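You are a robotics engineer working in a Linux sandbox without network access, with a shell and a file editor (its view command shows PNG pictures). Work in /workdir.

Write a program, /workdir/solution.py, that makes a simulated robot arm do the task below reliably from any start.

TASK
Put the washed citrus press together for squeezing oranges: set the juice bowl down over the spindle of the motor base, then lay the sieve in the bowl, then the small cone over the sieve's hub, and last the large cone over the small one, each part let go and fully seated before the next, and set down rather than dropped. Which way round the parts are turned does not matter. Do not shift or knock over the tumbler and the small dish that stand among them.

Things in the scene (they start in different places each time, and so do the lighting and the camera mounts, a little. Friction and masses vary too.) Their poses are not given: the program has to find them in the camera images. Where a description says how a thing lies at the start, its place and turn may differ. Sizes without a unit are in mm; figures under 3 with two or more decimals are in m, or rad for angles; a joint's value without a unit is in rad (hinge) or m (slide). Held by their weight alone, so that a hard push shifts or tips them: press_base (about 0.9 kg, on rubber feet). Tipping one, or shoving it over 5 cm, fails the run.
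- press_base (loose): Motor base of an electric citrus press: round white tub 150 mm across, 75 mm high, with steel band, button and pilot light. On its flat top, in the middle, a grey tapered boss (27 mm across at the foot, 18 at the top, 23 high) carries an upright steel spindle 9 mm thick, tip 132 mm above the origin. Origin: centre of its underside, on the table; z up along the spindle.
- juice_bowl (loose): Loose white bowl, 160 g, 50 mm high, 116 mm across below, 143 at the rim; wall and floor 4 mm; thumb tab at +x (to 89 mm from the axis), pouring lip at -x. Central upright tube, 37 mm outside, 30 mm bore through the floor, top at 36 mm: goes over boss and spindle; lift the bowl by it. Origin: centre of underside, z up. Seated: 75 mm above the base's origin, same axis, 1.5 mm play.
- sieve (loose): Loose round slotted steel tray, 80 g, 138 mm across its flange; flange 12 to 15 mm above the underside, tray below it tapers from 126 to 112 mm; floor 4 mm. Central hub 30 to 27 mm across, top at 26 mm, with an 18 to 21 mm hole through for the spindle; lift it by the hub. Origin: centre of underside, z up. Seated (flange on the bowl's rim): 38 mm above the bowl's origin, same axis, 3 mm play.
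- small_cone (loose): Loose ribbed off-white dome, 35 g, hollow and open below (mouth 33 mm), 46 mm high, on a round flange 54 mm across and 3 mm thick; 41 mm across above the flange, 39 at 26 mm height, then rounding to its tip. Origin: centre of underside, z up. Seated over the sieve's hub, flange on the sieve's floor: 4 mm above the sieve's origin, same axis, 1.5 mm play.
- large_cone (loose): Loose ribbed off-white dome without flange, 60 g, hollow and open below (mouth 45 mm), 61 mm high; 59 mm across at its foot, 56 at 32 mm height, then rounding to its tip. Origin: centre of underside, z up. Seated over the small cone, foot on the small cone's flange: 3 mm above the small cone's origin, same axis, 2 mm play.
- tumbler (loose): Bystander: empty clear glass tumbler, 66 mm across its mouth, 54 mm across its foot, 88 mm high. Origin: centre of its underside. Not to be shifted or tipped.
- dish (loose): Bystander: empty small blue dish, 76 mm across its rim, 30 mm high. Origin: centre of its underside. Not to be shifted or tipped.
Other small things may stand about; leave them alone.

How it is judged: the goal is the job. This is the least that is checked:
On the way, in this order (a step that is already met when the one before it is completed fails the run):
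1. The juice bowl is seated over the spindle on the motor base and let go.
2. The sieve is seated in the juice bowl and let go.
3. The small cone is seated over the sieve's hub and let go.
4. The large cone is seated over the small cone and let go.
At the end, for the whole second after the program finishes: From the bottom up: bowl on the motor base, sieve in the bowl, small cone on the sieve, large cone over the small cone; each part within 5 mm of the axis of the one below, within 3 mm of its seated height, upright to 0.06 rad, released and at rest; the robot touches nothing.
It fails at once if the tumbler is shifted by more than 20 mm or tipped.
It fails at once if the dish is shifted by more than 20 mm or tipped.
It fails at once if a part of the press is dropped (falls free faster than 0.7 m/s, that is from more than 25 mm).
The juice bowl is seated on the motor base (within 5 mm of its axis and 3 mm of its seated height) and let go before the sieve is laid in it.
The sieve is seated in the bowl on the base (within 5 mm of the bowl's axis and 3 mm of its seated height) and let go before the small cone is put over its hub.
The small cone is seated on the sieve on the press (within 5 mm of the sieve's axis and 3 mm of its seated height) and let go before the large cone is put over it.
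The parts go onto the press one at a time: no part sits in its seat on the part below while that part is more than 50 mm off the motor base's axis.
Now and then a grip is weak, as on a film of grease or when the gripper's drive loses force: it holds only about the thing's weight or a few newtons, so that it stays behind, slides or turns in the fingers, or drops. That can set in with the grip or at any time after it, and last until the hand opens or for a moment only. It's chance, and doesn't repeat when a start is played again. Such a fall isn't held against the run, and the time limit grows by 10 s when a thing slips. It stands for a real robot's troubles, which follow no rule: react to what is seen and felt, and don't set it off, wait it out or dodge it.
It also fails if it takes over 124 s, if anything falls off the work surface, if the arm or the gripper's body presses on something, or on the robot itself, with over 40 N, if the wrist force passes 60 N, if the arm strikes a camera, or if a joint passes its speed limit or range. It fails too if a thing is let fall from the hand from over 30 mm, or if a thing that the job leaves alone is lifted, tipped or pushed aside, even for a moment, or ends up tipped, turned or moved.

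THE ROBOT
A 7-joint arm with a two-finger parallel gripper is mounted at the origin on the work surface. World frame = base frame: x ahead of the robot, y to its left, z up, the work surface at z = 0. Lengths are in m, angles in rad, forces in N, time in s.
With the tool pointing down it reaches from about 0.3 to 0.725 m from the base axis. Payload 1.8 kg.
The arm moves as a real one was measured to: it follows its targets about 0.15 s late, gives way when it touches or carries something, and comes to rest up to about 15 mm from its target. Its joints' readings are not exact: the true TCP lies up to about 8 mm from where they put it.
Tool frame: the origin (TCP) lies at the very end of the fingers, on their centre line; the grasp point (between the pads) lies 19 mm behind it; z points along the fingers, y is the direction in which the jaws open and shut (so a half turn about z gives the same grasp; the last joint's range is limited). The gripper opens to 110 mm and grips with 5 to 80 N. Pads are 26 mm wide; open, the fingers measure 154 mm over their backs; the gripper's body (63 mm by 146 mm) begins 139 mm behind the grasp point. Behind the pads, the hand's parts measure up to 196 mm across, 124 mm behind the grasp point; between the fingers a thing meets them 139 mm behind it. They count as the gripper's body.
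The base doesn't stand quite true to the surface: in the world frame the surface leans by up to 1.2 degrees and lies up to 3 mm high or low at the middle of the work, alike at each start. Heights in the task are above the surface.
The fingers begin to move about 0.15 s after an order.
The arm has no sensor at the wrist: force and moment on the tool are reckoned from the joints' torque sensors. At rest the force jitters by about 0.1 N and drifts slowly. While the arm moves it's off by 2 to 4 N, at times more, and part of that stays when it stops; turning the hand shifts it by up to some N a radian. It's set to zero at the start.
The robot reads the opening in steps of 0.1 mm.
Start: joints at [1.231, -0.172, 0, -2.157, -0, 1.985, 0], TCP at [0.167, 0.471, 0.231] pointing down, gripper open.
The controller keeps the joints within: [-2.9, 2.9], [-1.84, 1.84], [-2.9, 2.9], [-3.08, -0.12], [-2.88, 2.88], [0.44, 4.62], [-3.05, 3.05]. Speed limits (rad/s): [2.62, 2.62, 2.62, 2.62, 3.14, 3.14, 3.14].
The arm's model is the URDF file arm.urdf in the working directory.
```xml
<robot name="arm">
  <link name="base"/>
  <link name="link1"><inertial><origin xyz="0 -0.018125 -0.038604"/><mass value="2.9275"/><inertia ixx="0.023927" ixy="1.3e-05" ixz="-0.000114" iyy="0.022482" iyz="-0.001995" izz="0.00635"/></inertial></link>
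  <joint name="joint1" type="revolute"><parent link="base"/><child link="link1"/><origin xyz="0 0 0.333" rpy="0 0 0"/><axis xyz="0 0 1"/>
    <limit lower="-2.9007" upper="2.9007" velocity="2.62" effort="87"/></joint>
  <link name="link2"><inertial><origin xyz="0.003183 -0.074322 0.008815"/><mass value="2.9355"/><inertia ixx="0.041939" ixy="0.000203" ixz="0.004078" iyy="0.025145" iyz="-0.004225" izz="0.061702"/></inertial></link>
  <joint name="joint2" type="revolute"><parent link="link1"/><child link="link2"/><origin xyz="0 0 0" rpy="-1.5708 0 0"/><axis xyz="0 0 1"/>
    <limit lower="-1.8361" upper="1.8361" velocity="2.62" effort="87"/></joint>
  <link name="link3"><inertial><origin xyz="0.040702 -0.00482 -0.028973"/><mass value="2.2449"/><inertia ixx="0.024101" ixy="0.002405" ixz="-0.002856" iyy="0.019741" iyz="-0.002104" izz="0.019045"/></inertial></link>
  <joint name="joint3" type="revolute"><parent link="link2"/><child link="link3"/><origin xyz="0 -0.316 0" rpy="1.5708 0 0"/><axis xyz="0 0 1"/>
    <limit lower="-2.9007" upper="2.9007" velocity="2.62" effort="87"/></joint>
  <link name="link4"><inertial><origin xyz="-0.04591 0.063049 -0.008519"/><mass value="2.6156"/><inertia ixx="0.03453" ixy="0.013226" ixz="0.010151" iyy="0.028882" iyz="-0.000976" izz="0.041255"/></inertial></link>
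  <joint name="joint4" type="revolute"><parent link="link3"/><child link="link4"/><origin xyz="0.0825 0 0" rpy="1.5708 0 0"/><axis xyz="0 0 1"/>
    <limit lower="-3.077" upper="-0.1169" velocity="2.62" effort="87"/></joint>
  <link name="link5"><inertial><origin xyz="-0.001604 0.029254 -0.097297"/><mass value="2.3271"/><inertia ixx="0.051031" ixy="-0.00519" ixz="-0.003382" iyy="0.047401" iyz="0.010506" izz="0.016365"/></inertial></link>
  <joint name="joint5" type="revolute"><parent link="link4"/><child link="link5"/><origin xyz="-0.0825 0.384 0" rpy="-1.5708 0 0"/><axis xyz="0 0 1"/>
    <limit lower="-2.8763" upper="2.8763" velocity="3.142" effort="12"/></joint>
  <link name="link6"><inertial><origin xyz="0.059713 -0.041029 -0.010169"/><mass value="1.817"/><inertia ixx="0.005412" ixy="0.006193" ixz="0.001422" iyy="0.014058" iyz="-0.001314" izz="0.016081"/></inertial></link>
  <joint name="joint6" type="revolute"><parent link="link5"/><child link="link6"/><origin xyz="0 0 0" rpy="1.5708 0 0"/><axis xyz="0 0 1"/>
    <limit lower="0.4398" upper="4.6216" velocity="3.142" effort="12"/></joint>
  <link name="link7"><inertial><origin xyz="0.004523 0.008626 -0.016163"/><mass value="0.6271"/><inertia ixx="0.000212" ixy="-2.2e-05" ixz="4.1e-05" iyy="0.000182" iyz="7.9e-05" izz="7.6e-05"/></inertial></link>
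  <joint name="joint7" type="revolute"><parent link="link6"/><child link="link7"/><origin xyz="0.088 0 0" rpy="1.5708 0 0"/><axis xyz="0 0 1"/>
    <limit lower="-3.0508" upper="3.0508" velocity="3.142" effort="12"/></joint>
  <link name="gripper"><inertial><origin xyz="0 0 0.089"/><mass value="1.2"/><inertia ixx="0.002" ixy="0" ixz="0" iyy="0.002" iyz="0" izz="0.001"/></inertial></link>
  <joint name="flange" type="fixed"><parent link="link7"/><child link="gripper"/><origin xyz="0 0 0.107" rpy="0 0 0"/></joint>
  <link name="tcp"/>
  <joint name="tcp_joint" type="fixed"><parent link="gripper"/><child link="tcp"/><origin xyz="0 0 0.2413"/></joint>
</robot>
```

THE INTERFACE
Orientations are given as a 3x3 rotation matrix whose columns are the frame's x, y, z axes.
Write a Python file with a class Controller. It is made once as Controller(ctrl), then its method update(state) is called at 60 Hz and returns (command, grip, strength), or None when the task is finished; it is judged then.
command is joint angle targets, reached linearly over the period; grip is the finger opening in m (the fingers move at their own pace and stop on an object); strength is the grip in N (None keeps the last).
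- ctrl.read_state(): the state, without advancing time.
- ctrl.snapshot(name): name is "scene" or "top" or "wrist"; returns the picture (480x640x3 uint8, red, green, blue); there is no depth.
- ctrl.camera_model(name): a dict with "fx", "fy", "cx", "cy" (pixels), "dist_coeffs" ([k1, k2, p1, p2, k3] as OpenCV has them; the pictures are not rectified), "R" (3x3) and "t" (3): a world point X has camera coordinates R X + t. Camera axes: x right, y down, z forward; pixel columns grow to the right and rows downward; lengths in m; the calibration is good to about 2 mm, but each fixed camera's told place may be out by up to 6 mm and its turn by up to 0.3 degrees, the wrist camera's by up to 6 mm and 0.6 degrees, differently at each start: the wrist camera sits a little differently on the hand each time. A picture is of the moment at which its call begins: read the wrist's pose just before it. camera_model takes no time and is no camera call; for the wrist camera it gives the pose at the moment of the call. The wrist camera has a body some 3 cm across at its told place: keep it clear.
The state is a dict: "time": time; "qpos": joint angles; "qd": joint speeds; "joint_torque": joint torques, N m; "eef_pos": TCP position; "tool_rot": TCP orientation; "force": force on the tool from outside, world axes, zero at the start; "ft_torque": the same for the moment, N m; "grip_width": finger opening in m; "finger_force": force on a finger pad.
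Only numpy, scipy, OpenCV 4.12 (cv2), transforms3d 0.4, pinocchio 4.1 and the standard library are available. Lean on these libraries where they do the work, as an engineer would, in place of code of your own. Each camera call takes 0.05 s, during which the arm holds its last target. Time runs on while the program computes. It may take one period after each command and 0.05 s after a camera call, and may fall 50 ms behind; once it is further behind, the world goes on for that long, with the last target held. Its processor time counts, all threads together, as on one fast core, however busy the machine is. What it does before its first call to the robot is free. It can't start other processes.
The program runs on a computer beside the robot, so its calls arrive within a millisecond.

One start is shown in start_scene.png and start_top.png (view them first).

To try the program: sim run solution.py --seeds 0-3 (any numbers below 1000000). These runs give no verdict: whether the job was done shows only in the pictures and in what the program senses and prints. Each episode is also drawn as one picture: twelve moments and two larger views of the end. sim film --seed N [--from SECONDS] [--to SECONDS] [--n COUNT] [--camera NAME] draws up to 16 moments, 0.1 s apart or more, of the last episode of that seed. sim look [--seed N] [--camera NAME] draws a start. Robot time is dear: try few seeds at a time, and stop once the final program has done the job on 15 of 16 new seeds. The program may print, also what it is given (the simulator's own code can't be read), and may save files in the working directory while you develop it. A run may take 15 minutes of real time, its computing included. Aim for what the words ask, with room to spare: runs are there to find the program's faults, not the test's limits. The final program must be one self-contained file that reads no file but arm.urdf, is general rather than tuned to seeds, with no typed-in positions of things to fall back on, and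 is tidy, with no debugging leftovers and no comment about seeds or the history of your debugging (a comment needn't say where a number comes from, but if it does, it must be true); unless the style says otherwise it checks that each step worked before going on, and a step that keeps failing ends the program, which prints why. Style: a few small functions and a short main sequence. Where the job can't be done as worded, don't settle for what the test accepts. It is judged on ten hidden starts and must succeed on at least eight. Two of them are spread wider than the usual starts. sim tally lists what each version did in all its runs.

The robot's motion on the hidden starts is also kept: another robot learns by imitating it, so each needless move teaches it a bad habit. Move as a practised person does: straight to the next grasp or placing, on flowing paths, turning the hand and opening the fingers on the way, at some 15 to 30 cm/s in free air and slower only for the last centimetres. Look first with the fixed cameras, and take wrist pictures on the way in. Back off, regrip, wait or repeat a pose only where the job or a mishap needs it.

View /workdir/start_scene.png

View /workdir/start_top.png

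```bash
cd /workdir; ls -la; sim --help; nproc; python -V
```

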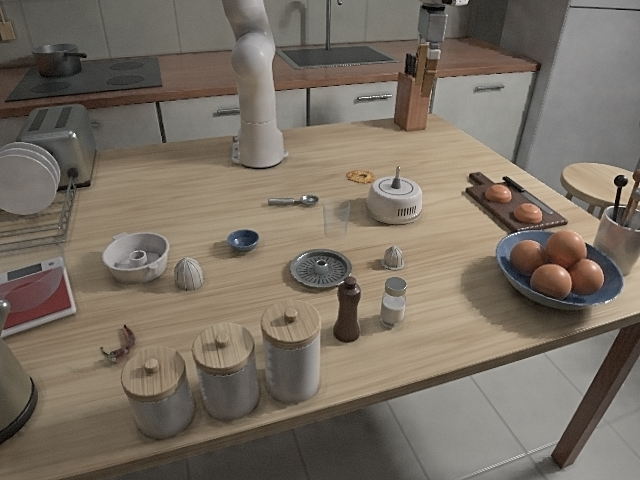

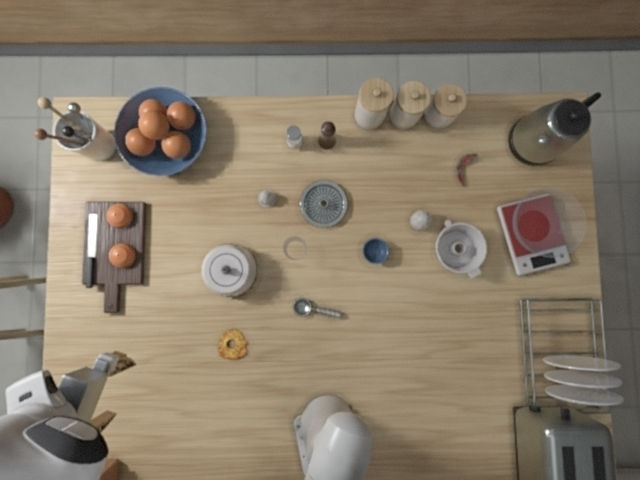

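```text
total 816
drwxr-xr-x  3 agent agent   4096 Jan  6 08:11 .
drwxr-xr-x 23 root  root    4096 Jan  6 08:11 ..
-rw-r--r--  1 agent agent   3548 Jan  1  1970 arm.urdf
drwxr-xr-x  2 agent agent   4096 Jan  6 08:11 pics
-rw-r--r--  1 agent agent 440094 Jan  1  1970 start_scene.png
-rw-r--r--  1 agent agent 375191 Jan  1  1970 start_top.png
usage: sim [-h] {run,look,film,tally} ...

positional arguments:
  {run,look,film,tally}

options:
  -h, --help            show this help message and exit
4
Python 3.13.15
```

```bash
cd /workdir; ls pics; for c in run look film tally; do sim $c --help; done; python -c "import matplotlib; print(matplotlib.__version__)"; pip list 2>/dev/null
```

```text
usage: sim run [-h] [--seeds SEEDS] [--film] program

positional arguments:
  program

options:
  -h, --help     show this help message and exit
  --seeds SEEDS
  --film
usage: sim look [-h] [--seed SEED] [--camera CAMERA]

options:
  -h, --help       show this help message and exit
  --seed SEED
  --camera CAMERA
usage: sim film [-h] [--seed SEED] [--from START] [--to STOP] [--n N]
                [--camera CAMERA]

options:
  -h, --help       show this help message and exit
  --seed SEED
  --from START
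  --to STOP
  --n N
  --camera CAMERA
usage: sim tally [-h] [program]

positional arguments:
  program

options:
  -h, --help  show this help message and exit
Traceback (most recent call last):
  File "<string>", line 1, in <module>
    import matplotlib; print(matplotlib.__version__)
    ^^^^^^^^^^^^^^^^^
ModuleNotFoundError: No module named 'matplotlib'
```

```bash
cd /workdir; mkdir -p data; cat > grab.py <<'E'
import numpy as np, pickle, time, os
class Controller:
    def __init__(s, ctrl):
        s.c=ctrl
    def update(s, st):
        d={'st':st}
        for n in ('top','scene','wrist'):
            d[n]=(s.c.camera_model(n), s.c.snapshot(n))
        k=len([f for f in os.listdir('data') if f.startswith('g')])
        pickle.dump(d,open('data/g%d_%d.pkl'%(k,int(time.time()*1000)%100000),'wb'))
        print(k,st)
        for n in ('top','scene','wrist'): print(n,d[n][0])
        return None
E
time sim run grab.py --seeds 0; ls data pics
```

```text
seed 0: ran (1.45 s)
  peaks (forces smoothed over 0.04 s; joint_speed as a share of its limit): {'wrist_N': 0.09, 'joint_speed': 0.0}
  printed:
    0 {'time': 0.0, 'qpos': array([ 1.23099889e+00, -1.68569995e-01,  2.21541709e-06, -2.15615759e+00,
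           -3.81226139e-07,  1.98542933e+00,  2.39631498e-06]), 'qd': array([-3.12966398e-03, -1.64545366e-03, -2.47789467e-03, -1.38156074e-05,
            1.50774679e-03,  4.44359231e-03,  4.20694490e-04]), 'joint_torque': array([  0.39967103, -27.39021917,   0.32129079,  25.57967467,
             0.78138393,   2.75117617,  -0.07655033]), 'eef_pos': array([0.16667637, 0.47149402, 0.2298563 ]), 'tool_rot': array([[ 3.33295400e-01,  9.42822178e-01, -7.18656766e-04],
           [ 9.42819982e-01, -3.33296175e-01, -2.03509982e-03],
           [-2.15826280e-03,  7.25448944e-07, -9.99997671e-01]]), 'force': array([0., 0., 0.]), 'ft_torque': array([-0.00248049, -0.00160448, -0.00373106]), 'finger_force': 0.0, 'grip_width': 0.11052300000000001}
    top {'fx': 411.28926216946917, 'fy': 411.28926216946917, 'cx': 316.4277690345327, 'cy': 239.21838414139378, 'dist_coeffs': array([0.02059019, 0.        , 0.        , 0.        , 0.        ]), 'R': array([[-0.00745813, -0.99977739,  0.01973698],
           [-0.99435687,  0.00532604, -0.10595302],
           [ 0.10582432, -0.02041581, -0.99417524]]), 't': array([0.01580907, 0.5195886 , 1.12373804])}
    scene {'fx': 459.65815696229015, 'fy': 459.65815696229015, 'cx': 320.7220729661971, 'cy': 236.6236997229219, 'dist_coeffs': array([-0.06207674,  0.        ,  0.        ,  0.        ,  0.        ]), 'R': array([[ 0.33451149,  0.94235401, -0.00842462],
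           [ 0.54382227, -0.20032848, -0.81493916],
           [-0.76964888,  0.26802502, -0.57948528]]), 't': array([-0.19527614, -0.24303221,  1.49908693])}
    wrist {'fx': 439.0585782821822, 'fy': 439.0585782821822, 'cx': 323.08540083916796, 'cy': 238.15094205618618, 'dist_coeffs': array([-0.016811,  0.      ,  0.      ,  0.      ,  0.      ]), 'R': array([[ 9.42772408e-01, -3.33436562e-01, -4.96000140e-04],
           [-3.23600024e-01, -9.15316804e-01,  2.39746059e-01],
           [-8.03940987e-02, -2.25865463e-01, -9.70835507e-01]]), 't': array([0.01979007, 0.45248862, 0.57623365])}
1 run
data:
g0_4560.pkl

pics:

real	0m5.041s
user	0m0.024s
sys	0m0.008s
```

```bash
cd /workdir; sed -i '/print/d' grab.py; sim look --seed 1;  for s in $(seq 1 15); do sim run grab.py --seeds $s >/dev/null; done; ls data pics
cat > mont.py <<'E'
import pickle,glob,cv2,numpy as np
def load(k): return pickle.load(open(glob.glob('data/g%d_*'%k)[0],'rb'))
if __name__=='__main__':
  for cam in ('top','scene'):
    for p in range(2):
        ims=[load(k)[cam][1][...,::-1] for k in range(p*8,p*8+8)]
        if cam=='top': ims=[cv2.resize(i[110:400,110:540],None,fx=1.15,fy=1.15) for i in ims]
        else: ims=[i[100:400,60:560] for i in ims]
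        cv2.imwrite(f'm_{cam}{p}.png',np.vstack([np.hstack(ims[i:i+2]) for i in range(0,8,2)]))
  cv2.imwrite('w.png',load(0)['wrist'][1][...,::-1])
E
python mont.py
```

```text
picture: /workdir/pics/look_1.png
data:
g0_4560.pkl
g10_57183.pkl
g11_61363.pkl
g12_65957.pkl
g13_70261.pkl
g14_74322.pkl
g15_78596.pkl
g1_21725.pkl
g2_25556.pkl
g3_29421.pkl
g4_33328.pkl
g5_37112.pkl
g6_40902.pkl
g7_44766.pkl
g8_48782.pkl
g9_53074.pkl

pics:
look_1.png
```

View /workdir/m_top0.png

View /workdir/m_top1.png

View /workdir/m_scene0.png

View /workdir/w.png

View /workdir/pics/look_1.png

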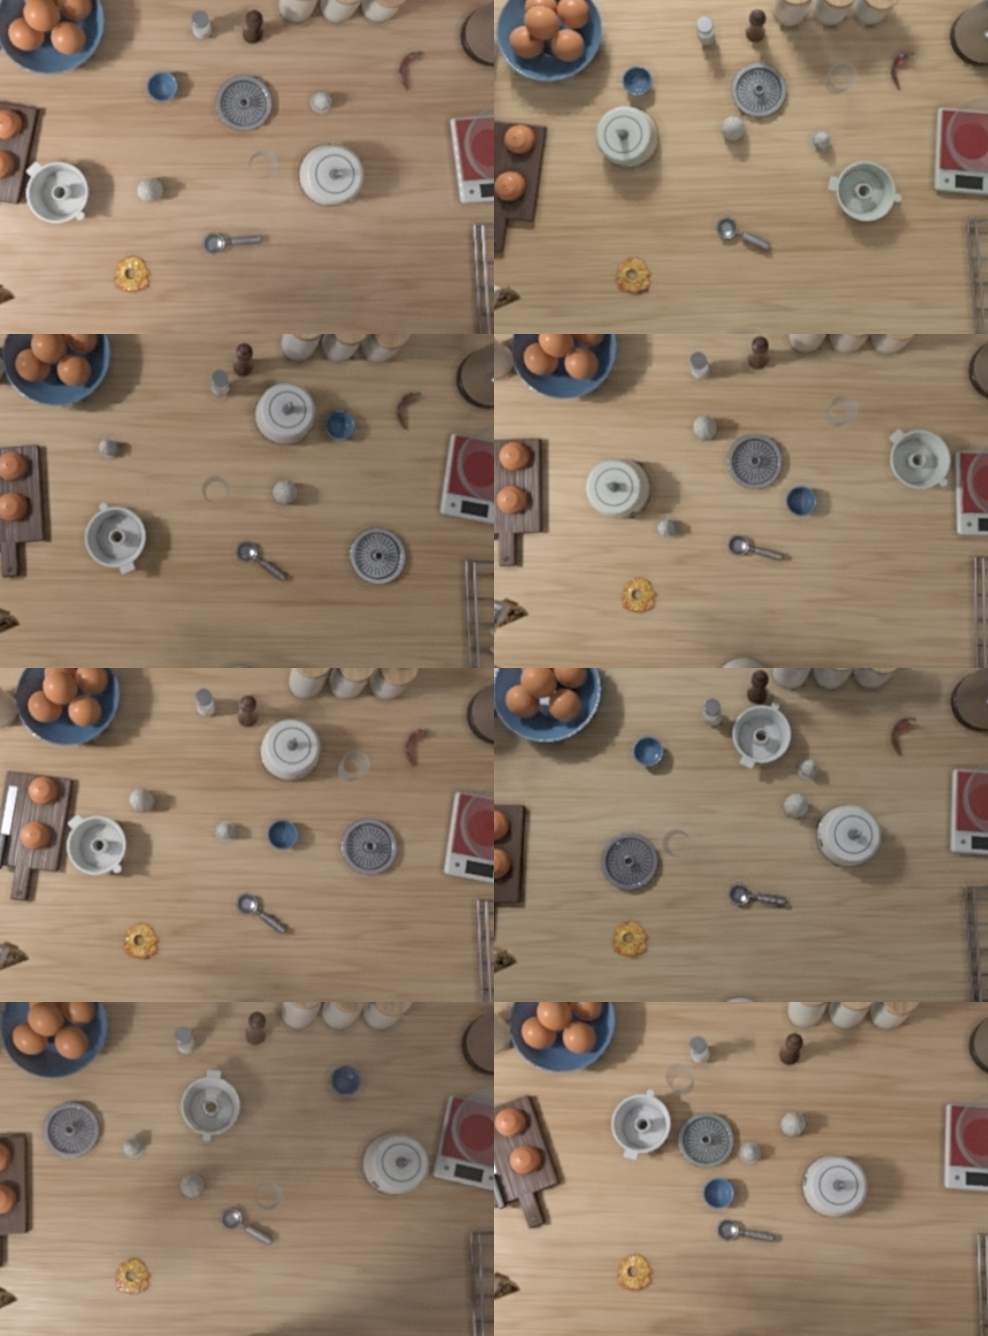

